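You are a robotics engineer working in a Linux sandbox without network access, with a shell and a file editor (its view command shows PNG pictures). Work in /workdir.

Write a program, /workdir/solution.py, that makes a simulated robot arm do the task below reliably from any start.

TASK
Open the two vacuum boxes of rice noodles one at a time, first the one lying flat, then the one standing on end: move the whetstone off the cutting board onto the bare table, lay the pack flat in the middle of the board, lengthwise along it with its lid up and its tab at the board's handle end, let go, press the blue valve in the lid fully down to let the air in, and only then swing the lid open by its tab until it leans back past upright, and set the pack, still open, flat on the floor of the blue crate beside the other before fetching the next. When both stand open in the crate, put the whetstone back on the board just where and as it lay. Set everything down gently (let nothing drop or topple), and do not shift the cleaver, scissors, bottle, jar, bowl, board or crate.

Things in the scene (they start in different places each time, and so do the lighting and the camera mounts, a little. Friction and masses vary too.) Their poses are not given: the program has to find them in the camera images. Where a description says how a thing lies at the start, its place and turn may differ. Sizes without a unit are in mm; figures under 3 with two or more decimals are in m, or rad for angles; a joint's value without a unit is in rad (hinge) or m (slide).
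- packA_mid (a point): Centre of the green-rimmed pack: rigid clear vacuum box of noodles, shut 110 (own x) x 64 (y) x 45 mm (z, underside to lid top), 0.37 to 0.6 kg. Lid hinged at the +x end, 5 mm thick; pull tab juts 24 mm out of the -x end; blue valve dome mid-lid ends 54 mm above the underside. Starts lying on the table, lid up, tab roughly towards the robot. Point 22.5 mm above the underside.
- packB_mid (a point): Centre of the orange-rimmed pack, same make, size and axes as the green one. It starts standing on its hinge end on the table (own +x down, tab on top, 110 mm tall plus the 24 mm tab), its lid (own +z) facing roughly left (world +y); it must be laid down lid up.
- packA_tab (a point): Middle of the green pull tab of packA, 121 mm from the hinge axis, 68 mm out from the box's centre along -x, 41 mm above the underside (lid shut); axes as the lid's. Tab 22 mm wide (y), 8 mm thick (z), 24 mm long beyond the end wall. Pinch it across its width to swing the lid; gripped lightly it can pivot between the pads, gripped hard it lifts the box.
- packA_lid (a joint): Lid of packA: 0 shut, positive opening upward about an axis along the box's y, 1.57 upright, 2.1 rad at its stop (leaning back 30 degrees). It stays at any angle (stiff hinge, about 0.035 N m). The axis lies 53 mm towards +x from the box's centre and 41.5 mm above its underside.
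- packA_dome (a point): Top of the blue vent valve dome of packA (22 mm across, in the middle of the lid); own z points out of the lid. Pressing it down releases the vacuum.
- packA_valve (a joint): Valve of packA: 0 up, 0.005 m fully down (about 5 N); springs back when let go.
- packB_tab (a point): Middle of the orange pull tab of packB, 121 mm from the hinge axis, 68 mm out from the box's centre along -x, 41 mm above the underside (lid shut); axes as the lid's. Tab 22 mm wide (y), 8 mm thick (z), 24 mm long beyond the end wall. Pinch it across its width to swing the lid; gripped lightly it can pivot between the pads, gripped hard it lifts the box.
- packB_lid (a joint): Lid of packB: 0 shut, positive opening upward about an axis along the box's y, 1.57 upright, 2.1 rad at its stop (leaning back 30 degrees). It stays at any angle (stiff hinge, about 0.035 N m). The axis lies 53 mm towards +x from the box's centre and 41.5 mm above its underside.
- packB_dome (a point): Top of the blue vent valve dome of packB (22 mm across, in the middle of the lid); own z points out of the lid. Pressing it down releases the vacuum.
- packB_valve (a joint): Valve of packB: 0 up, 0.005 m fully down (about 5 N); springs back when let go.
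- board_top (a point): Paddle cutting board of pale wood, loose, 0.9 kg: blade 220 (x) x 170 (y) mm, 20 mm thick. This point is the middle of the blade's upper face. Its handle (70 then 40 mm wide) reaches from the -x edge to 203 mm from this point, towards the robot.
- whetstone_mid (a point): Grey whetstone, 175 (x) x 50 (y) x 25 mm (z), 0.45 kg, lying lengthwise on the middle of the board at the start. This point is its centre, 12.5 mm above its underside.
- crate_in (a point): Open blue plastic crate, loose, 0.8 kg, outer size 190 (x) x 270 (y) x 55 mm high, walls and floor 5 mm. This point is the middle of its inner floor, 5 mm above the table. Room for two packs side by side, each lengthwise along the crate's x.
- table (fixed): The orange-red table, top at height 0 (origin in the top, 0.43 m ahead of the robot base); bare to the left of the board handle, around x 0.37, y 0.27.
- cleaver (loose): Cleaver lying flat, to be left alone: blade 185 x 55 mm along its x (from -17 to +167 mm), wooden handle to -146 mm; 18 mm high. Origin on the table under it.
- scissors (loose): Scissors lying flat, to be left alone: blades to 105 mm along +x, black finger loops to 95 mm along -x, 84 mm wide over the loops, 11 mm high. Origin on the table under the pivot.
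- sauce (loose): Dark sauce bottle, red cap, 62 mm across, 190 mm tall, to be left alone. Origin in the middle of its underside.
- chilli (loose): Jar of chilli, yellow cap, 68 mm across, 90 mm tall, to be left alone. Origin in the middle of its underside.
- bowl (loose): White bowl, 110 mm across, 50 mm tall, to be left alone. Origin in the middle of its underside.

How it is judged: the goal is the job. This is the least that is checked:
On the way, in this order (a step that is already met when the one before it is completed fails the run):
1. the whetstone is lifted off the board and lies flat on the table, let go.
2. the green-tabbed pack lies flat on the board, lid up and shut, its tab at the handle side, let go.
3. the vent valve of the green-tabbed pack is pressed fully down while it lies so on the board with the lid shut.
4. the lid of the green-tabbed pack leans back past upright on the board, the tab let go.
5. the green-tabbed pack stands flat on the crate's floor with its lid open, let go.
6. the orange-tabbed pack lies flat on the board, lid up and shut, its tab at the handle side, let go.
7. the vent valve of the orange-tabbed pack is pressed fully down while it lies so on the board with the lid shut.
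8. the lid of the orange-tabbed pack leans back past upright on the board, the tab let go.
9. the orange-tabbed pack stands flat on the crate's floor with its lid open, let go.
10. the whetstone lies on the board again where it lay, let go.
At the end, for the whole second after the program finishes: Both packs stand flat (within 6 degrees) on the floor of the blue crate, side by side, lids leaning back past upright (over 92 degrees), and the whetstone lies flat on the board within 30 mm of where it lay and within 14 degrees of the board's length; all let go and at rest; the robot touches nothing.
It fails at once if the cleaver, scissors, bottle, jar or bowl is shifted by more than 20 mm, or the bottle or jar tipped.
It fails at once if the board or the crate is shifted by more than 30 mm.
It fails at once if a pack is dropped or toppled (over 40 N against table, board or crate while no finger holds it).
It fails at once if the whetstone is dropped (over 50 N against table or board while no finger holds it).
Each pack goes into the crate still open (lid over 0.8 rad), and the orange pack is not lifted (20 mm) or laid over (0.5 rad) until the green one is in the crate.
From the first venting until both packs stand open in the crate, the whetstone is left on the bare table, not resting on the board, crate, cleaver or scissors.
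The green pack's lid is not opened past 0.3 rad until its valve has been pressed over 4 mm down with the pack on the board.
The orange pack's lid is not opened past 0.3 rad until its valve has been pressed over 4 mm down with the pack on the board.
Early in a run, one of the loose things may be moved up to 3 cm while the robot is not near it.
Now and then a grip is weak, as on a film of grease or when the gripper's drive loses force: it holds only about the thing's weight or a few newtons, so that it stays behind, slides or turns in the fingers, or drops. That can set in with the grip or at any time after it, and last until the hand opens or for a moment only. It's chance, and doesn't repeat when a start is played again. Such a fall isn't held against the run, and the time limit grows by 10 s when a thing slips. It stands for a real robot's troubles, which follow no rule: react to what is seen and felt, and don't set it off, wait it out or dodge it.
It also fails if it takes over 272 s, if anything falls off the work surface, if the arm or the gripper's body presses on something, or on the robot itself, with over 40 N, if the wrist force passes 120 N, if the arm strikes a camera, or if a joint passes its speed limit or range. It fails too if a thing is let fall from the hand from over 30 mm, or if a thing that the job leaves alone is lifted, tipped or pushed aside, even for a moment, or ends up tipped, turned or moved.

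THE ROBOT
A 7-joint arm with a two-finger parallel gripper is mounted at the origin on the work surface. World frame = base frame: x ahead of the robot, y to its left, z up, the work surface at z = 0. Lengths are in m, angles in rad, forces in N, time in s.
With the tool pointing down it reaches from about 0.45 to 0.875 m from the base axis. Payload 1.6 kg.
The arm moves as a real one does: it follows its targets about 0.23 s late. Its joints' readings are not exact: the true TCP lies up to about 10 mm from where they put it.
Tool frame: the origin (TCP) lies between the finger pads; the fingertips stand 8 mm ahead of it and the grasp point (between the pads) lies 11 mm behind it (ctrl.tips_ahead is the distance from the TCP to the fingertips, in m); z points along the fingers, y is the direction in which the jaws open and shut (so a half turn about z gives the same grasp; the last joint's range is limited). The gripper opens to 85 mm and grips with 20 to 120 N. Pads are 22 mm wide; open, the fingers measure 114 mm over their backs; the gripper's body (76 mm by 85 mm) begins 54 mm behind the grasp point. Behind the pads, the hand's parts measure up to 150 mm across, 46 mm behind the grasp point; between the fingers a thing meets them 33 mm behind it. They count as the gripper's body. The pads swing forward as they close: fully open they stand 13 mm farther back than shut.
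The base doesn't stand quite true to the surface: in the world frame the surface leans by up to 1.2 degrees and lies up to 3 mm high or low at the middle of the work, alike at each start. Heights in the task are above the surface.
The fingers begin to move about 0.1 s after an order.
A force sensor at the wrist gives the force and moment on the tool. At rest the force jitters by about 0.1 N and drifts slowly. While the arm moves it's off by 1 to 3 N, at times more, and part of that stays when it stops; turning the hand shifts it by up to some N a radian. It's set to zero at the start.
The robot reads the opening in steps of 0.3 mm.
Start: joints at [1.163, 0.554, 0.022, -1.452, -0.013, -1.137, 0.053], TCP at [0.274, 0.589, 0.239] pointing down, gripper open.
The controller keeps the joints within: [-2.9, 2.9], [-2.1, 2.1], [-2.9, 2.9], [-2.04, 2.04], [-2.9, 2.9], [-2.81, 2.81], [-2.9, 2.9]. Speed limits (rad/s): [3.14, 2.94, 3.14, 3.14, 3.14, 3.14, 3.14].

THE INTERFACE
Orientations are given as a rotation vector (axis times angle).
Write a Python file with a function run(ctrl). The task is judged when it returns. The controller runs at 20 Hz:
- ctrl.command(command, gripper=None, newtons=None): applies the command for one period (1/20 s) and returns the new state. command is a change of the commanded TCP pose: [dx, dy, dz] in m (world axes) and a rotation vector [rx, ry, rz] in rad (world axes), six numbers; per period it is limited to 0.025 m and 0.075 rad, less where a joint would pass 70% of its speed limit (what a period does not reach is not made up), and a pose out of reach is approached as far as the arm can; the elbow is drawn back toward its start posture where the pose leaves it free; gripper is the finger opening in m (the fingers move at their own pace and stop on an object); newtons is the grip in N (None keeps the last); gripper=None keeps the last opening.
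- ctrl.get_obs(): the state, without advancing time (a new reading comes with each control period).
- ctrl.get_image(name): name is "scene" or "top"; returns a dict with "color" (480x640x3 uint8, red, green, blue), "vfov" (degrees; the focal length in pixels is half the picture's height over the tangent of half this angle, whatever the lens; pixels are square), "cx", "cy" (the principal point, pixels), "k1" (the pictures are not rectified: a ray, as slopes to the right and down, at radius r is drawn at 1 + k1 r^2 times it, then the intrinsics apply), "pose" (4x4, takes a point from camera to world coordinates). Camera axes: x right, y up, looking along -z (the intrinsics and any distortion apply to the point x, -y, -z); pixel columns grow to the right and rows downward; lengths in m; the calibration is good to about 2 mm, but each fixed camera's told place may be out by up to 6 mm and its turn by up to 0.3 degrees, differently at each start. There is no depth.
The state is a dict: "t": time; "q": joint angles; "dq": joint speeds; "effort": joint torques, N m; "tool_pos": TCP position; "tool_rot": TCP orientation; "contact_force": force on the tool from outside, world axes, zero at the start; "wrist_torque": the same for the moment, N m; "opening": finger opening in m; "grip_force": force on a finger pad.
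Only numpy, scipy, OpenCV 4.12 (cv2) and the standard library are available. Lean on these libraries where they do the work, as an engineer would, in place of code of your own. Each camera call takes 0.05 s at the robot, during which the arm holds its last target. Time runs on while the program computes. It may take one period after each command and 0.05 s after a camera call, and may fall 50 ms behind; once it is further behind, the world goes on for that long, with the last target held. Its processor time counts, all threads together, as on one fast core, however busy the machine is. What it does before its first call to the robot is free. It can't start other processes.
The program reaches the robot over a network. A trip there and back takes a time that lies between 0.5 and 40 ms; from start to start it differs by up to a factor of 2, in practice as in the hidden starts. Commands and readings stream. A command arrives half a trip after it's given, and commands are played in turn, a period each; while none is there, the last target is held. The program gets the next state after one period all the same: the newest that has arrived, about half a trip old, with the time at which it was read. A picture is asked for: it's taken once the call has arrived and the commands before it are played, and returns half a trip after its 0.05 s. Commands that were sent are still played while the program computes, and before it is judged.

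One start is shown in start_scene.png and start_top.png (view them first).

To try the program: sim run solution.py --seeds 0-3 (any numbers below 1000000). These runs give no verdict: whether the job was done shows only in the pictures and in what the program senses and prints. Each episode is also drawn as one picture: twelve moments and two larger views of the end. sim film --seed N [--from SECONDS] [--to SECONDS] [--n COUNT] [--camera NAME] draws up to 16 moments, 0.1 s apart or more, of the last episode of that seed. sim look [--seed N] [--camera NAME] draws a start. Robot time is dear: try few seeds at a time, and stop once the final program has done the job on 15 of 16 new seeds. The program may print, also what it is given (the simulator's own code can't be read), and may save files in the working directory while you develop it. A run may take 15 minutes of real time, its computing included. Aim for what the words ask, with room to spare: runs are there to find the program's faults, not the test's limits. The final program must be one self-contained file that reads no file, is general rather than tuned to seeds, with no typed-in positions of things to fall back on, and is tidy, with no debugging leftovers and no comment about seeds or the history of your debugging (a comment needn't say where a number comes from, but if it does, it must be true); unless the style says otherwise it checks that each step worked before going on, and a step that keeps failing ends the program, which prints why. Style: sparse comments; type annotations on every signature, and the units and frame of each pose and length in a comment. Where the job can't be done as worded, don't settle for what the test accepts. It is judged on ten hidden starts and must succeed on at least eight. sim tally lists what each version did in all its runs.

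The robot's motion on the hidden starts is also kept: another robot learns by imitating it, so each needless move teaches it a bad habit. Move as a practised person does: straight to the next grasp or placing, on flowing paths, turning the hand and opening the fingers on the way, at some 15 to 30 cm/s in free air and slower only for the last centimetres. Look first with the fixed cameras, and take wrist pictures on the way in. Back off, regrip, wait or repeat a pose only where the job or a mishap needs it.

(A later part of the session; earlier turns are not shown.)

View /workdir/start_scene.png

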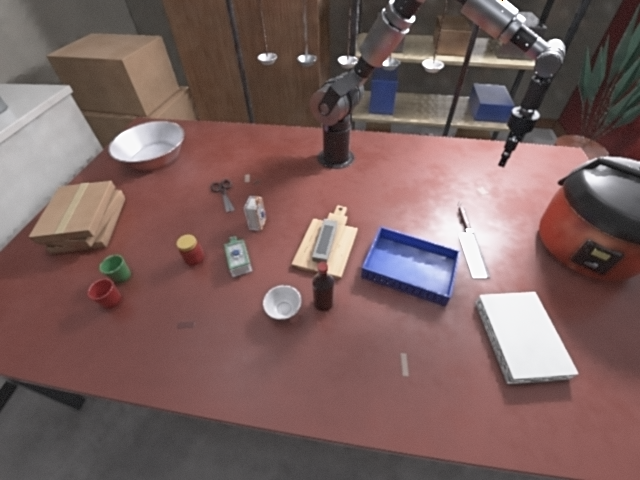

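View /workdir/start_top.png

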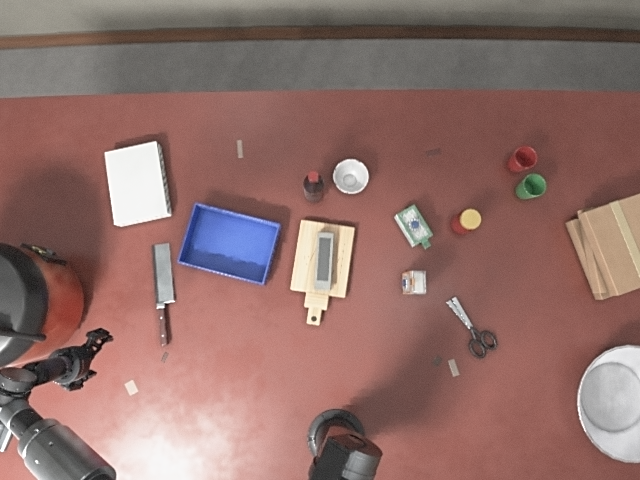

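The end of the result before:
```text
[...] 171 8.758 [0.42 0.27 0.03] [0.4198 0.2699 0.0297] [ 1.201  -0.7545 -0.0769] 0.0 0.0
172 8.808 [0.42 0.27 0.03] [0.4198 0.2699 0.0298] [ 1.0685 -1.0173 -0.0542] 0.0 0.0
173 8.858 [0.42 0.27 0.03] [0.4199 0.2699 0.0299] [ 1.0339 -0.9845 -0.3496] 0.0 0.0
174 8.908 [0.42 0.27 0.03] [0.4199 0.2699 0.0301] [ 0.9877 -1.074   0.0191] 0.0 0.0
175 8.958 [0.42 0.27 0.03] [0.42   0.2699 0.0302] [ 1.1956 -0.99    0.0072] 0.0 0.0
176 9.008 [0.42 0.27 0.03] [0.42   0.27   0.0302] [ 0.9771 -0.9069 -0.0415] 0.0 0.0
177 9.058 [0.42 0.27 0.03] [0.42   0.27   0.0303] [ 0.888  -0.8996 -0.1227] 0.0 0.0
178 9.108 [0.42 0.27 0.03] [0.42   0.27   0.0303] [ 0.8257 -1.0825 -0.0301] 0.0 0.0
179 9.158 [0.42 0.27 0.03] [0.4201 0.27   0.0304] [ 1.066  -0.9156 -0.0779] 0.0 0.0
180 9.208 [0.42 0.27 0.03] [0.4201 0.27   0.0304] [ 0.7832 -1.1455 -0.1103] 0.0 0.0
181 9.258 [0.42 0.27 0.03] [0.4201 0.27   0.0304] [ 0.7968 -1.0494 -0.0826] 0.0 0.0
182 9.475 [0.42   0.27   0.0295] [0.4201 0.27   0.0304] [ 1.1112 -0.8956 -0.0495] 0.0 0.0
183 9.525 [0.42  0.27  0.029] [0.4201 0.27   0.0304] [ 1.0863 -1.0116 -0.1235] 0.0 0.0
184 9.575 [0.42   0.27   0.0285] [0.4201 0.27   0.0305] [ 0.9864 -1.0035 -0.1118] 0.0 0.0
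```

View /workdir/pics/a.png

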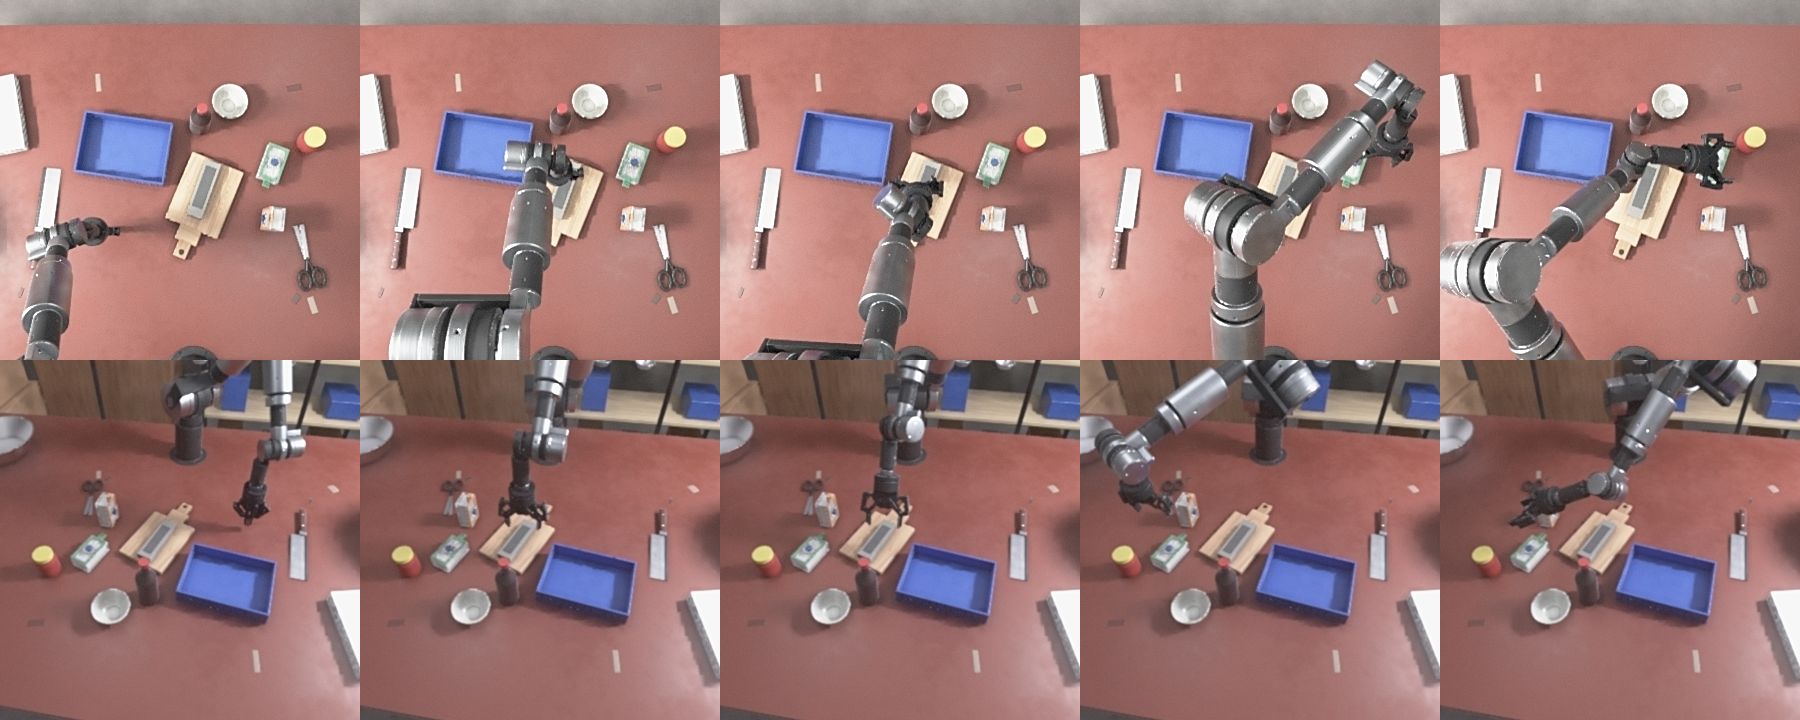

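```bash
cd /workdir; cat > kin.py <<'E'
import pickle,numpy as np,cv2
from scipy.spatial.transform import Rotation as Ro
from scipy.optimize import least_squares
np.set_printoptions(precision=4,suppress=True,linewidth=160)
L,I=pickle.load(open('data/kin.pkl','rb'))
Q=np.array([l[0]['q'] for l in L]);P=np.array([l[0]['tool_pos'] for l in L]);R=Ro.from_rotvec([l[0]['tool_rot'] for l in L])
ax=np.array([[0,0,1],[0,1,0],[0,0,1],[0,-1,0],[0,0,1],[0,-1,0],[0,0,1.]])
r=Ro.identity(len(Q));A=[r.as_matrix()]
for i in range(7):
    r=r*Ro.from_rotvec(Q[:,i:i+1]*ax[i]);A.append(r.as_matrix())
A=np.concatenate(A,2).reshape(-1,24)
x=np.linalg.lstsq(A,P.ravel(),rcond=1e-6)[0];print(x.reshape(8,3),np.abs(A@x-P.ravel()).max())
# lag
C=np.array([l[1] for l in L])[:62];p=P[:62]
def sim(a):
    from scipy.signal import lfilter
    t=np.array([l[0]['t'] for l in L])[:62]
    tt=np.arange(0,3.3,.005);u=np.interp(tt-a[0],np.arange(1,63)*.05,C[:,1])-C[0,1]
    for tau in a[1:]:
        k=np.exp(-.005/abs(tau));u=lfilter([1-k],[1,-k],u)
    return np.interp(t,tt,u)+C[0,1]-p[:,1]
s=least_squares(sim,[.05,.1,.05]);print(s.x,np.abs(s.fun).max())
E
python3 kin.py
```

```text
[[ 0.     -0.      0.1405]
 [-0.      0.0413  0.1405]
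 [ 0.      0.0413  0.2558]
 [-0.     -0.0322  0.2558]
 [-0.     -0.0322  0.2086]
 [-0.     -0.023   0.2086]
 [ 0.     -0.023   0.1503]
 [ 0.     -0.      0.1503]] 1.3322676295501878e-15
[ 0.1182  0.1266 -0.0001] 0.0011898059601817002
```

```bash
cd /workdir; python3 - <<'E'
import pickle,cv2,numpy as np
L,I=pickle.load(open('data/kin.pkl','rb'))
def proj(c,p):
    T=c['pose'];q=(p-T[:3,3])@T[:3,:3];x=np.array([q[0],-q[1]])/-q[2];f=240/np.tan(np.radians(c['vfov']/2))
    return np.array([c['cx'],c['cy']])+f*x*(1+c['k1']*x@x)
rows=[]
for n in('top','scene'):
    r=[]
    for i in(0,2,3,6):
        u,v=proj(I[i][1][n],I[i][0]['tool_pos']+[0,0,.04]).astype(int)
        r.append(cv2.resize(I[i][1][n]['color'][v-45:v+45,u-45:u+45],None,fx=5,fy=5,interpolation=cv2.INTER_CUBIC))
    rows.append(np.hstack(r))
cv2.imwrite('pics/a.png',np.vstack(rows)[...,::-1])
rows=[]
for s,(u,v) in {1:(425,255),5:(400,240),12:(410,225),3:(430,235)}.items():
    o,d,d2=pickle.load(open('data/seed%d.pkl'%s,'rb'))
    a=(d['top']['color']//2+d2['top']['color']//2)[v-55:v+55,u-45:u+45]
    rows.append(cv2.resize(a,None,fx=5,fy=5,interpolation=cv2.INTER_CUBIC))
r2=[]
for s,(u,v) in {1:(228,235),5:(248,237),12:(238,252),3:(225,240)}.items():
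    o,d,d2=pickle.load(open('data/seed%d.pkl'%s,'rb'))
    a=(d['scene']['color']//2+d2['scene']['color']//2)[v-45:v+45,u-45:u+45]
    r2.append(cv2.resize(a,None,fx=5,fy=5,interpolation=cv2.INTER_CUBIC))
cv2.imwrite('pics/b.png',np.vstack([np.hstack(rows),np.hstack(r2)])[...,::-1])
for i in (137,149,154): print(L[i][0]['contact_force'],L[i][0]['wrist_torque'])
E
```

View /workdir/pics/a.png

View /workdir/pics/b.png

```text
[ 0.97853824 -0.91781078 -0.01616048] [-0.01522412 -0.03488834 -0.01259988]
[-6.75997935 -1.41282786 41.49763898] [0.14940133 1.45864206 0.02503737]
[-15.92965395  -6.73929211 109.89561974] [-1.5325763   3.10158733 -0.21063276]
```

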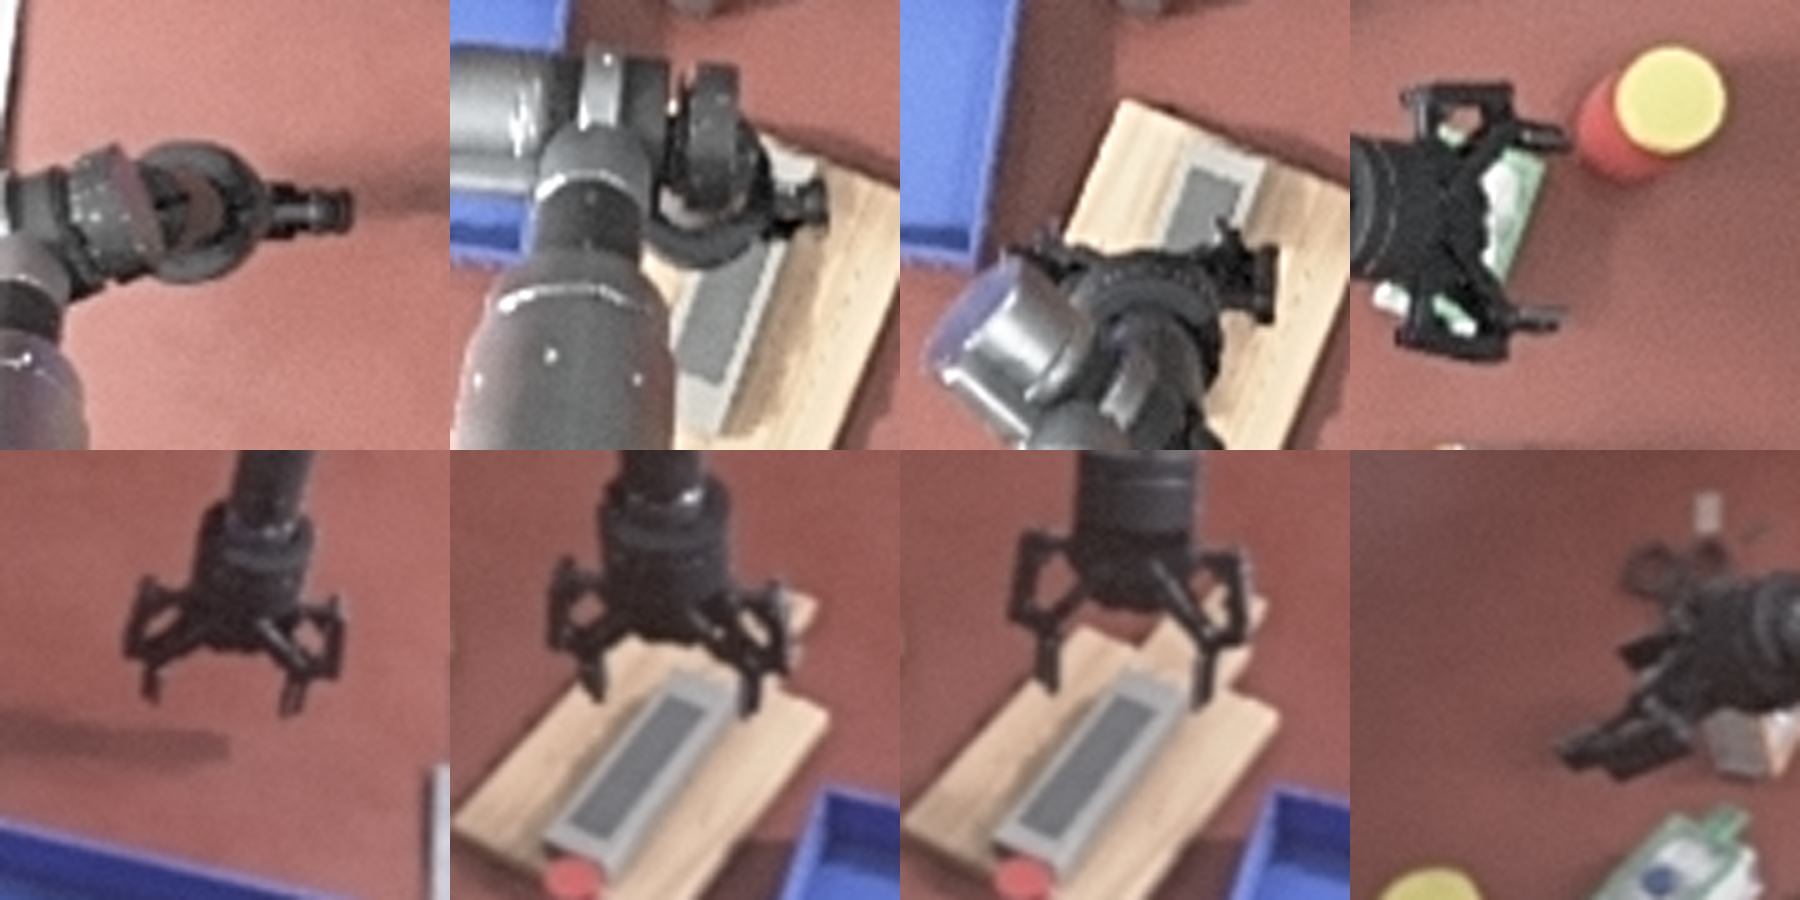

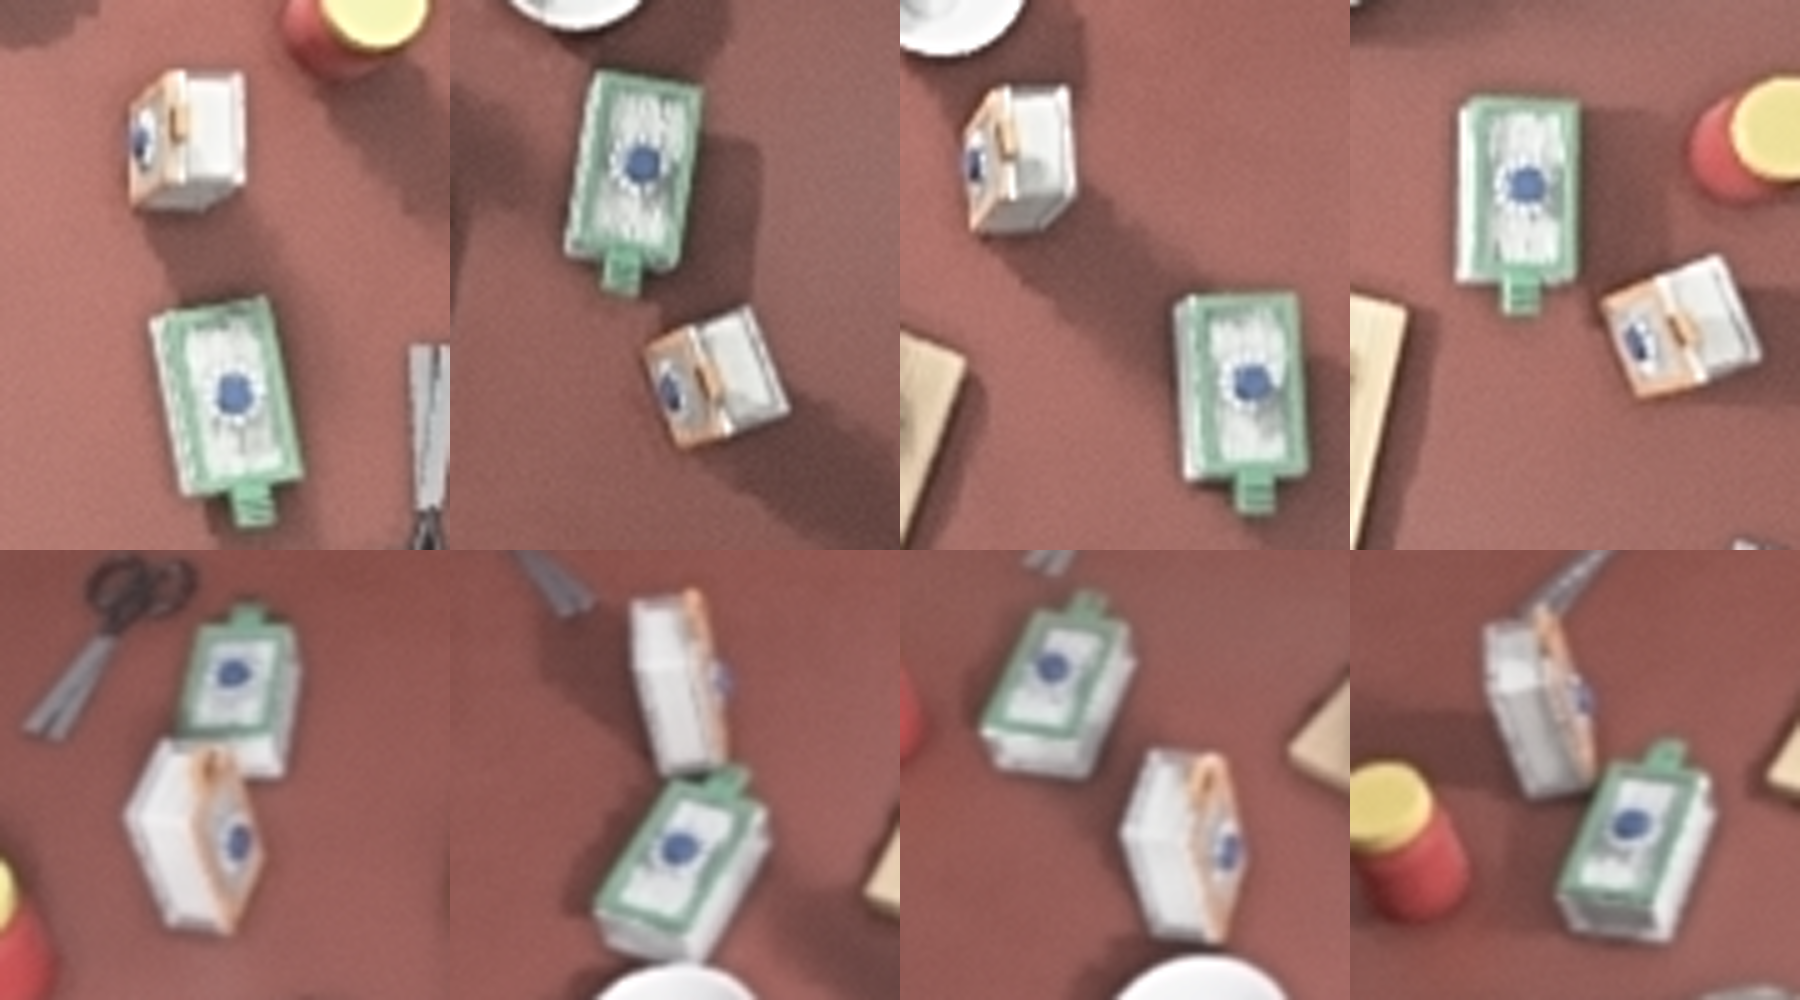

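```bash
cd /workdir; python3 - <<'E'
import pickle,cv2,numpy as np
np.set_printoptions(precision=2,suppress=True,linewidth=160)
o,d,d2=pickle.load(open('data/seed0.pkl','rb'))
t=d['top']['color'];s=d['scene']['color']
def z(im,ox,oy,pts):
    for n,(x,y) in pts.items():
        c=im[oy+y//4,ox+x//4].astype(float); S=c.mean()+20; print(n,c,(c[0]-c[1])/S,(c[2]-c[1])/S)
z(t,160,150,dict(table=(400,500),wood=(640,470),woodsh=(770,440),stone=(700,490),core=(735,390),green=(1010,240),dome=(1038,298),white=(1030,520),tab=(1002,510),orange=(975,550),crate=(450,230),cap=(730,72),bottle=(720,130),jar=(1180,185),jarb=(1130,220),bowl=(860,30)))
z(s,160,160,dict(table=(900,250),wood=(460,340),stone=(500,385),core=(540,320),green=(315,297),dome=(263,342),white=(330,220),tab=(365,150),crate=(800,480),cap=(493,410),bottle=(510,510),jar=(92,375),jarb=(120,440),bowl=(330,580)))
for i in range(16):
    o,d,d2=pickle.load(open('data/seed%d.pkl'%i,'rb'))
    print(i,np.median(d['top']['color'][150:350,160:500],(0,1)),np.median(d['scene']['color'][160:340,160:500],(0,1)))
E
mkdir -p src; cat > src/a_vision.py <<'E'
"""Vent and open two vacuum packs on the cutting board, and stand them in the crate.

Lengths are in m, angles in rad, forces in N, times in s. A pose is a 4x4 matrix that takes a thing's
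own frame to the table frame: the world frame turned and lifted so that the table top is z = 0.
"""
from __future__ import annotations

from dataclasses import dataclass, field
from itertools import product
from typing import Any, Callable, Iterable, Sequence

import cv2
import numpy as np
from scipy.optimize import least_squares
from scipy.spatial.transform import Rotation

cv2.setNumThreads(1)
Array = np.ndarray
Vector = Sequence[float] | Array
Colour = tuple[int, int, int]
X, Y, Z = np.eye(3)


class Failure(Exception):
    """A step cannot be done; the message says why."""


# ---------------------------------------------------------------- geometry

def shift(offset: Vector) -> Array:
    pose = np.eye(4)
    pose[:3, 3] = offset
    return pose


def turn(rotvec: Vector) -> Array:
    pose = np.eye(4)
    pose[:3, :3] = cv2.Rodrigues(np.asarray(rotvec, float))[0]
    return pose


def apply(pose: Array, points: Vector) -> Array:
    return np.asarray(points) @ pose[:3, :3].T + pose[:3, 3]


def twist(start: Array, end: Array) -> Array:
    """Shift (m) and rotation vector (rad) from one pose to another, in table axes."""
    rotvec = Rotation.from_matrix(end[:3, :3] @ start[:3, :3].T).as_rotvec()
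    return np.r_[end[:3, 3] - start[:3, 3], rotvec]


def moved(pose: Array, step: Array) -> Array:
    """The pose after a twist: turned about its own origin, then shifted."""
    result = turn(step[3:]) @ pose
    result[:3, 3] = pose[:3, 3] + step[:3]
    return result


def heading(pose: Array) -> float:
    return float(np.arctan2(pose[1, 0], pose[0, 0]))


inv = np.linalg.inv
TABLE = np.eye(4)

# ---------------------------------------------------------------- models (own frames, m)

WHITE, GREY, SLATE, BLACK = (205, 205, 205), (180, 180, 180), (125, 125, 127), (45, 42, 44)
GREEN, ORANGE, BLUE, WOOD = (120, 180, 135), (225, 165, 110), (80, 105, 200), (230, 200, 160)
RED, YELLOW, BROWN = (205, 85, 88), (225, 215, 120), (75, 58, 58)


class Shape:
    """Flat convex faces, painted in the order added. The faces of a patch share one colour."""

    def __init__(self) -> None:
        self.points = np.empty((0, 3))
        self.normals = np.empty((0, 3))
        self.faces: list[slice] = []
        self.patches: list[int] = []
        self.colours: list[Colour] = []

    def face(self, corners: Array, normal: Vector, colour: Colour | None) -> None:
        """A colour of None continues the last patch."""
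        if colour is not None:
            self.colours.append(colour)
        self.faces.append(slice(len(self.points), len(self.points) + len(corners)))
        self.points = np.vstack([self.points, corners])
        self.normals = np.vstack([self.normals, normal])
        self.patches.append(len(self.colours) - 1)

    def decal(self, outline: Array, z: float, colour: Colour | None, pose: Array = np.eye(4),
              facing: int = 1) -> None:
        self.face(apply(pose, np.c_[outline, np.full(len(outline), z)]), facing * pose[:3, 2], colour)

    def prism(self, outline: Array, low: float, high: float, colour: Colour | None,
              pose: Array = np.eye(4), inward: bool = False) -> None:
        """An anticlockwise xy outline raised from low to high; inward gives its inner walls only."""
        for i, (a, b) in enumerate(zip(outline, np.roll(outline, -1, axis=0))):
            normal = np.array([b[1] - a[1], a[0] - b[0], 0.0]) * (-1 if inward else 1)
            corners = [[*a, low], [*b, low], [*b, high], [*a, high]]
            own_patch = i == 0 or len(outline) == 4
            self.face(apply(pose, corners), pose[:3, :3] @ normal, colour if own_patch else None)
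        if not inward:
            self.decal(outline, low, colour, pose, -1)
            self.decal(outline, high, colour, pose)


def oblong(length: float, width: float, x: float = 0.0, y: float = 0.0) -> Array:
    return np.array([[-1, -1], [1, -1], [1, 1], [-1, 1]]) * [length / 2, width / 2] + [x, y]


def disc(diameter: float, corners: int = 12) -> Array:
    angles = np.arange(corners) * 2 * np.pi / corners
    return diameter / 2 * np.c_[np.cos(angles), np.sin(angles)]


HINGE = np.array([0.053, 0.0, 0.0415])  # pack frame: origin in the middle of the underside


def lid_frame(angle: float) -> Array:
    """Takes points of the shut lid to their place at this lid angle, in the pack frame."""
    return shift(HINGE) @ turn(angle * Y) @ shift(-HINGE)


def pack_shape(rim: Colour, angle: float = 0.0) -> Shape:
    shape, lid = Shape(), lid_frame(angle)
    shape.prism(oblong(0.110, 0.064), 0.0, 0.040, WHITE)
    shape.prism(oblong(0.110, 0.064), 0.040, 0.045, rim, lid)
    shape.decal(oblong(0.090, 0.044), 0.045, WHITE, lid)
    if angle > 0:
        shape.decal(oblong(0.090, 0.044), 0.040, WHITE, lid, -1)
    shape.decal(disc(0.022), 0.048, BLUE, lid)
    shape.decal(disc(0.020), 0.052, None, lid)
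    shape.prism(oblong(0.024, 0.022, -0.067), 0.037, 0.045, rim, lid)
    return shape


def stone_shape() -> Shape:
    shape = Shape()
    shape.prism(oblong(0.175, 0.050), 0.0, 0.025, GREY)
    shape.decal(oblong(0.130, 0.032), 0.025, SLATE)
    return shape


def board_shape() -> Shape:
    """Origin on the table under the middle of the blade."""
    shape = Shape()
    outlines = oblong(0.220, 0.170), oblong(0.045, 0.070, -0.1325), oblong(0.048, 0.040, -0.179)
    for i, outline in enumerate(outlines):
        shape.prism(outline, 0.0, 0.020, None if i else WOOD)
    for i, outline in enumerate(outlines):
        shape.decal(outline, 0.020, None if i else WOOD)
    return shape


def crate_shape() -> Shape:
    shape = Shape()
    shape.decal(oblong(0.180, 0.260), 0.005, BLUE)
    shape.prism(oblong(0.180, 0.260), 0.005, 0.055, BLUE, inward=True)
    for side in (-1, 1):
        shape.prism(oblong(0.005, 0.270, x=side * 0.0925), 0.054, 0.055, BLUE)
        shape.prism(oblong(0.190, 0.005, y=side * 0.1325), 0.054, 0.055, BLUE)
    outer = Shape()
    outer.prism(oblong(0.190, 0.270), 0.0, 0.055, BLUE)
    for face, normal in zip(outer.faces[:4], outer.normals):
        shape.face(outer.points[face], normal, BLUE)
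    return shape


def round_shape(*tiers: tuple[float, float, float, Colour]) -> Shape:
    """A stack of cylinders, each given as diameter, bottom, top and colour."""
    shape = Shape()
    for diameter, low, high, colour in tiers:
        shape.prism(disc(diameter, 16), low, high, colour)
    return shape


def knuckle(opening: float) -> Array:
    """Tool-frame y and z of the joint that carries a finger, at this opening."""
    reach = opening / 2 - 0.0057
    return np.array([0.0132 + reach, -0.0937 + np.sqrt(0.0575 ** 2 - reach ** 2)])


def tips_ahead(opening: float) -> float:
    """How far the fingertips stand ahead of the TCP at this opening."""
    return float(knuckle(opening)[1] + 0.0445)


def hand_bars(opening: float) -> list[tuple[Array, Array, float, float]]:
    """One finger's linkage: the tool-frame (y, z) ends, thickness and breadth (x) of each bar."""
    joint = knuckle(opening)
    swing = np.arcsin(0.037 / 0.0575) - np.arcsin((joint[0] - 0.0132) / 0.0575) - 0.119
    driver = np.array([0.0306, -0.0997])
    crank = driver + 0.0317 * np.array([np.cos(swing), np.sin(swing)])
    heel = joint + [0.018, -0.0065]
    pad = np.array([opening / 2 + 0.004, joint[1] + 0.0445])
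    return [(np.array([0.0132, -0.0937]), joint, 0.012, 0.039), (driver, crank, 0.012, 0.020),
            (crank - [0, 0.005], heel + [0, 0.005], 0.011, 0.030), (heel, joint, 0.012, 0.027),
            (joint, joint + [0.001, 0.022], 0.012, 0.018), (pad - [0, 0.0375], pad, 0.008, 0.022)]


def hand_shape(opening: float) -> Shape:
    shape = Shape()
    shape.prism(disc(0.076), -0.165, -0.112, BLACK)
    shape.colours = [BLACK]
    shape.patches = [0] * len(shape.faces)
    shape.prism(oblong(0.060, 0.076), -0.112, -0.090, None)
    shape.prism(oblong(0.050, 0.040), -0.090, -0.080, None)
    for side, (a, b, thickness, breadth) in product((-1, 1), hand_bars(opening)):
        along = (b - a) * [side, 1]
        frame = shift([0, side * a[0], a[1]]) @ turn(-np.arctan2(*along) * X)
        shape.prism(oblong(breadth, thickness), 0.0, float(np.hypot(*along)), None, frame)
    return shape


# ---------------------------------------------------------------- vision

FINE = 4  # samples per pixel edge when painting


@dataclass
class View:
    """A picture, its camera, and the pixels in which the arm may hide things."""
    image: Array
    pose: Array
    focal: float
    centre: Array
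    k1: float
    blur: float  # px
    hidden: Array = field(default_factory=lambda: np.zeros((480, 640), np.uint8))

    def project(self, points: Array) -> Array:
        local = (points - self.pose[:3, 3]) @ self.pose[:3, :3]
        slope = local[..., :2] * [-1, 1] / local[..., 2:]
        radius2 = np.minimum((slope ** 2).sum(-1, keepdims=True), 3.0)
        return self.centre + self.focal * slope * (1 + self.k1 * radius2)

    def ground(self, pixels: Array, z: float) -> Array:
        """Where the rays of these pixels meet the level z."""
        matrix = np.array([[self.focal, 0, self.centre[0]], [0, self.focal, self.centre[1]], [0, 0, 1]])
        slope = cv2.undistortPoints(np.reshape(pixels, (-1, 1, 2)).astype(float), matrix,
                                    np.array([self.k1, 0, 0, 0]))[:, 0]
        rays = np.c_[slope * [1, -1], -np.ones(len(slope))] @ self.pose[:3, :3].T
        return self.pose[:3, 3] + rays * (z - self.pose[2, 3]) / rays[:, 2:]


def features(rgb: Array, lightness: float = 0.25) -> Array:
    """Two colour ratios that shadows hardly change, and a weighted log brightness."""
    mixed = cv2.transform(rgb.astype(np.float32),
                          np.array([[1, -1, 0, 0], [0, -1, 1, 0], [1 / 3, 1 / 3, 1 / 3, 20]]))
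    level = np.maximum(mixed[..., 2], 5)
    return np.dstack([mixed[..., 0] / level, mixed[..., 1] / level, lightness * np.log(level)])


class Window:
    """The part of a view around a thing, in which its model is painted and compared."""

    def __init__(self, view: View, shape: Shape, pose: Array, margin: int) -> None:
        pixels = view.project(apply(pose, shape.points))
        self.low = np.clip(pixels.min(0) - margin, 0, [630, 470]).astype(int)
        high = np.clip(pixels.max(0) + margin, self.low + 8, [640, 480]).astype(int)
        self.area = np.s_[self.low[1]:high[1], self.low[0]:high[0]]
        self.size = tuple(int(n) for n in high - self.low)
        self.view, self.shape = view, shape
        self.image = view.image[self.area].astype(np.float32)
        self.visible = view.hidden[self.area] == 0

    def paint(self, shape: Shape, pose: Array, canvas: Array, inks: Sequence) -> Array:
        points = apply(pose, shape.points)
        pixels = (((self.view.project(points) - self.low + 0.5) * FINE - 0.5) * 16).astype(np.int32)
        sight = self.view.pose[:3, 3] - points[[face.start for face in shape.faces]]
        for i in np.flatnonzero((shape.normals @ pose[:3, :3].T * sight).sum(1) > 0):
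            cv2.fillConvexPoly(canvas, pixels[shape.faces[i]], inks[shape.patches[i]], cv2.LINE_8, 4)
        return canvas

    def soften(self, canvas: Array, blur: float) -> Array:
        small = cv2.resize(canvas, self.size, interpolation=cv2.INTER_AREA).astype(np.float32)
        return cv2.GaussianBlur(small, (0, 0), blur)

    def labels(self, shape: Shape, pose: Array) -> Array:
        blank = np.zeros((self.size[1] * FINE, self.size[0] * FINE), np.uint8)
        return self.paint(shape, pose, blank, range(1, len(shape.colours) + 1))

    def cover(self, shape: Shape, pose: Array, grow: int) -> Array:
        mask = cv2.resize(255 * (self.labels(shape, pose) > 0).astype(np.uint8), self.size,
                          interpolation=cv2.INTER_AREA)
        return cv2.dilate(mask, cv2.getStructuringElement(cv2.MORPH_ELLIPSE, (2 * grow + 1,) * 2)) > 0

    def learn(self, pose: Array, grow: int) -> None:
        """Estimate what lies behind the thing, and the colour of each of its patches."""
        self.band = self.cover(self.shape, pose, grow)
        known = (~self.band & self.visible).astype(np.float32)[..., None]
        stack = np.dstack([self.image * known, known])
        spread = cv2.GaussianBlur(stack, (0, 0), 0.8 * grow) + 1e-3 * (stack.mean((0, 1)) + 1e-6)
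        behind = spread[..., :3] / spread[..., 3:]
        self.backdrop = cv2.resize(behind.astype(np.uint8), None, fx=FINE, fy=FINE,
                                   interpolation=cv2.INTER_NEAREST)
        labels = self.labels(self.shape, pose)
        shown = np.flatnonzero(cv2.calcHist([labels], [0], None, [256], [0, 256])[1:])
        colours = np.array(self.shape.colours, float)
        if len(shown):
            share = np.dstack([self.soften(cv2.compare(labels, int(k) + 1, cv2.CMP_EQ), self.view.blur)
                               for k in shown])[self.band & self.visible] / 255
            own = self.image[self.band & self.visible]
            own = own - (1 - share.sum(1, keepdims=True)) * behind[self.band & self.visible]
            trust = 2.0 if grow <= 2 else 10.0
            colours[shown] = np.linalg.solve(share.T @ share + trust * np.eye(len(shown)),
                                             share.T @ own + trust * colours[shown])
        self.inks = np.clip(colours, 0, 255).tolist()

    def predict(self, pose: Array, blur: float) -> Array:
        canvas = self.paint(self.shape, pose, self.backdrop.copy(), self.inks)
        return self.soften(canvas, float(np.hypot(blur, self.view.blur)))


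Placed = tuple[Shape, Array]
PLANAR, SPATIAL, FREE = (0, 1, 5), (0, 1, 2), (0, 1, 2, 3, 4, 5)  # indices into a twist
COARSE_TO_FINE, FINE_ONLY = (5, 4, 3, 2, 2), (3, 2, 2)


@dataclass
class Fit:
    pose: Array
    misfit: float  # mean robust residual, 0 to 1
    seen: float  # visible share of the thing in the best view


def refine(views: Sequence[View], shape: Shape, pose: Array, axes: Sequence[int] = PLANAR,
           blockers: Iterable[Placed] = (), stages: Sequence[int] = COARSE_TO_FINE,
           lightness: float = 0.25) -> Fit:
    """Robust Gauss-Newton fit of the painted model to the pictures. Stages are search bands in px."""
    windows = [Window(view, shape, pose, 2 * max(stages) + 4) for view in views]
    for window, blocker in product(windows, blockers):
        window.visible &= ~window.cover(*blocker, 2)
    size = np.linalg.norm(np.ptp(shape.points, axis=0))
    probes = (np.eye(6) * np.repeat([0.0015, 0.004 / size], 3))[list(axes)]
    misfit = seen = 0.0
    for grow in stages:
        blur = 0.5 * (grow - 2) + 0.3
        normal, gradient, losses, seen = 1e-2 * np.eye(len(axes)), np.zeros(len(axes)), [], 0.0
        for window in windows:
            window.learn(pose, grow)
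            used = window.band & window.visible
            seen = max(seen, used.sum() / max(window.band.sum(), 1))
            centre, *around = (features(window.predict(p, blur), lightness)[used] for p in
                               [pose] + [moved(pose, sign * probe) for probe in probes for sign in (1, -1)])
            error = features(cv2.GaussianBlur(window.image, (0, 0), blur), lightness)[used] - centre
            weight = 1 / (1 + (error ** 2).sum(1) / (0.03 * grow + 0.2 * lightness) ** 2)
            slopes = np.array([(a - b).ravel() / 2 for a, b in zip(around[::2], around[1::2])])
            weighted = slopes * np.repeat(weight, 3)
            normal += weighted @ slopes.T
            gradient += weighted @ error.ravel()
            losses.append(1 - weight)
        pose = moved(pose, np.clip(1.3 * np.linalg.solve(normal, gradient), -5, 5) @ probes)
        misfit = float(np.concatenate(losses + [[1.0]]).mean())
    return Fit(pose, misfit, seen)


def search(view: View, shape: Shape, poses: Sequence[Array], radius: float) -> list[tuple[float, Array]]:
    """Slide each trial pose up to radius over the picture. Returns (score, pose), best first."""
    reach = int(radius * view.focal / np.linalg.norm(view.pose[:3, 3] - poses[0][:3, 3]))
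    found = []
    for pose in poses:
        stamp, ground = Window(view, shape, pose, 2), Window(view, shape, pose, 2 + reach)
        behind = np.median(Window(view, shape, pose, 8).image[[0, -1], ::2], axis=(0, 1))
        canvas = np.empty((stamp.size[1] * FINE, stamp.size[0] * FINE, 3), np.uint8)
        cv2.rectangle(canvas, (0, 0), canvas.shape[1::-1], behind.tolist(), -1)
        plain = features(behind[None, None])
        model = features(stamp.soften(stamp.paint(shape, pose, canvas, shape.colours), 1.0)) - plain
        picture = (features(ground.image) - plain) * ground.visible[..., None]
        _, peak, _, corner = cv2.minMaxLoc(cv2.matchTemplate(picture, model, cv2.TM_CCORR))
        middle = apply(pose, shape.points.mean(0))
        pixel = view.project(middle) + corner + ground.low - stamp.low
        found.append((2 * peak - (model ** 2).sum(), shift(view.ground(pixel, middle[2])[0] - middle) @ pose))
    return sorted(found, key=lambda entry: -entry[0])


def blobs(view: View, mask: Array, z: float, least: int) -> list[Array]:
    """Table-frame xy points, at the level z, of each blob within the arm's reach; largest first."""
    mask = (mask & (view.hidden == 0)).astype(np.uint8)
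    contours = cv2.findContours(mask, cv2.RETR_EXTERNAL, cv2.CHAIN_APPROX_NONE)[0]
    large = sorted((c for c in contours if len(c) >= least), key=cv2.contourArea, reverse=True)
    outlines = [view.ground(contour, z)[:, :2].astype(np.float32) for contour in large]
    return [points for points in outlines if 0.3 < np.hypot(*points.mean(0)) < 1.0 and points[:, 0].mean() > 0.25]
E
cat > t1.py <<'E'
import sys;sys.path.insert(0,'src')
from a_vision import *
import pickle,time
np.set_printoptions(precision=4,suppress=True,linewidth=170)
def views(d): return [View(d[n]['color'],d[n]['pose'],240/np.tan(np.radians(d[n]['vfov']/2)),np.array([d[n]['cx'],d[n]['cy']])-.5,d[n]['k1'],b) for n,b in(('top',.5),('scene',.9))]
if __name__=='__main__':
  M=[]
  for s in (0,5,6,9,12,15):
    o,d,d2=pickle.load(open('data/seed%d.pkl'%s,'rb'));V=views(d)
    f=features(cv2.GaussianBlur(V[0].image,(0,0),.7));a,b,l=f[...,0],f[...,1],f[...,2]/.25
    m=np.zeros((480,640,3),np.uint8)
    m[(b<-.09)&(a>.04)&(a<.22)]=(230,200,150)
    m[(b<-.12)&(a>.17)]=(255,128,0)
    m[(b<-.25)&(a<.12)]=(255,255,0)
    m[(a<-.1)&(b<-.03)]=(0,200,0)
    m[(b>.2)&(a<0.05)]=(0,0,255)
    m[(abs(a)<.05)&(abs(b)<.05)]=(128,128,128)
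    m[(a>.6)]=(255,0,0)
    m[(l<np.log(95))&(a<.3)&(b<.1)&(b>-.1)]=(128,0,128)
    M.append(m[110:390,130:560])
  cv2.imwrite('pics/a.png',cv2.resize(np.vstack([np.hstack(M[:3]),np.hstack(M[3:])])[...,::-1],None,fx=1.4,fy=1.4,interpolation=0))
E
python3 t1.py
```

View /workdir/pics/a.png

```text
table [199. 136. 127.] 0.3620689655172414 -0.05172413793103448
wood [247. 235. 212.] 0.04774535809018567 -0.09151193633952254
woodsh [154. 131. 110.] 0.15164835164835166 -0.13846153846153847
stone [214. 212. 204.] 0.008695652173913044 -0.034782608695652174
core [149. 151. 150.] -0.011764705882352941 -0.0058823529411764705
green [232. 242. 229.] -0.039318479685452164 -0.05111402359108781
dome [114. 135. 176.] -0.12989690721649486 0.2536082474226804
white [223. 222. 218.] 0.004149377593360996 -0.016597510373443983
tab [200. 169. 141.] 0.1631578947368421 -0.14736842105263157
orange [235. 203. 181.] 0.14138438880706922 -0.09720176730486009
crate [128. 157. 233.] -0.15051903114186851 0.3944636678200692
cap [233. 123. 122.] 0.6133828996282528 -0.0055762081784386614
bottle [97. 79. 78.] 0.17197452229299362 -0.009554140127388535
jar [243. 239. 173.] 0.016783216783216783 -0.27692307692307694
jarb [212. 103. 100.] 0.6884210526315789 -0.01894736842105263
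bowl [246. 246. 245.] 0.0 -0.003764115432873275
table [147.  91.  87.] 0.43636363636363645 -0.031168831168831172
wood [213. 181. 158.] 0.1568627450980392 -0.11274509803921569
stone [181. 152. 153.] 0.15934065934065933 0.005494505494505495
core [120. 119. 123.] 0.007109004739336492 0.028436018957345967
green [131. 159. 141.] -0.1710794297352342 -0.10997963340122201
dome [103. 115. 148.] -0.08450704225352113 0.2323943661971831
white [130. 119. 119.] 0.07710280373831775 0.0
tab [204. 161. 141.] 0.22791519434628976 -0.10600706713780919
crate [106. 129. 216.] -0.1350293542074364 0.5107632093933463
cap [210. 111. 114.] 0.6 0.01818181818181818
bottle [72. 55. 57.] 0.20901639344262293 0.024590163934426226
jar [222. 213. 139.] 0.04258675078864353 -0.3501577287066246
jarb [148.  71.  70.] 0.66189111747851 -0.008595988538681949
bowl [161. 160. 160.] 0.005545286506469501 0.0
0 [172. 122. 116.] [143. 100.  98.]
1 [178. 125. 118.] [142.  93.  89.]
2 [147. 101.  96.] [140.  91.  87.]
3 [174. 125. 119.] [147.  97.  92.]
4 [167. 118. 112.] [143.  93.  89.]
5 [145. 101.  95.] [147.  93.  88.]
6 [150. 109. 107.] [143.  99.  97.]
7 [170. 119. 113.] [148. 100.  97.]
8 [148. 104.  98.] [148.  99.  96.]
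9 [162. 111. 103.] [153.  98.  95.]
10 [148. 106. 101.] [147. 101.  98.]
11 [158. 110. 104.] [149.  95.  92.]
12 [164. 112. 106.] [143.  93.  89.]
13 [153. 109. 104.] [148.  96.  92.]
14 [144. 101.  96.] [148.  97.  94.]
15 [168. 120. 115.] [146.  93.  90.]
```

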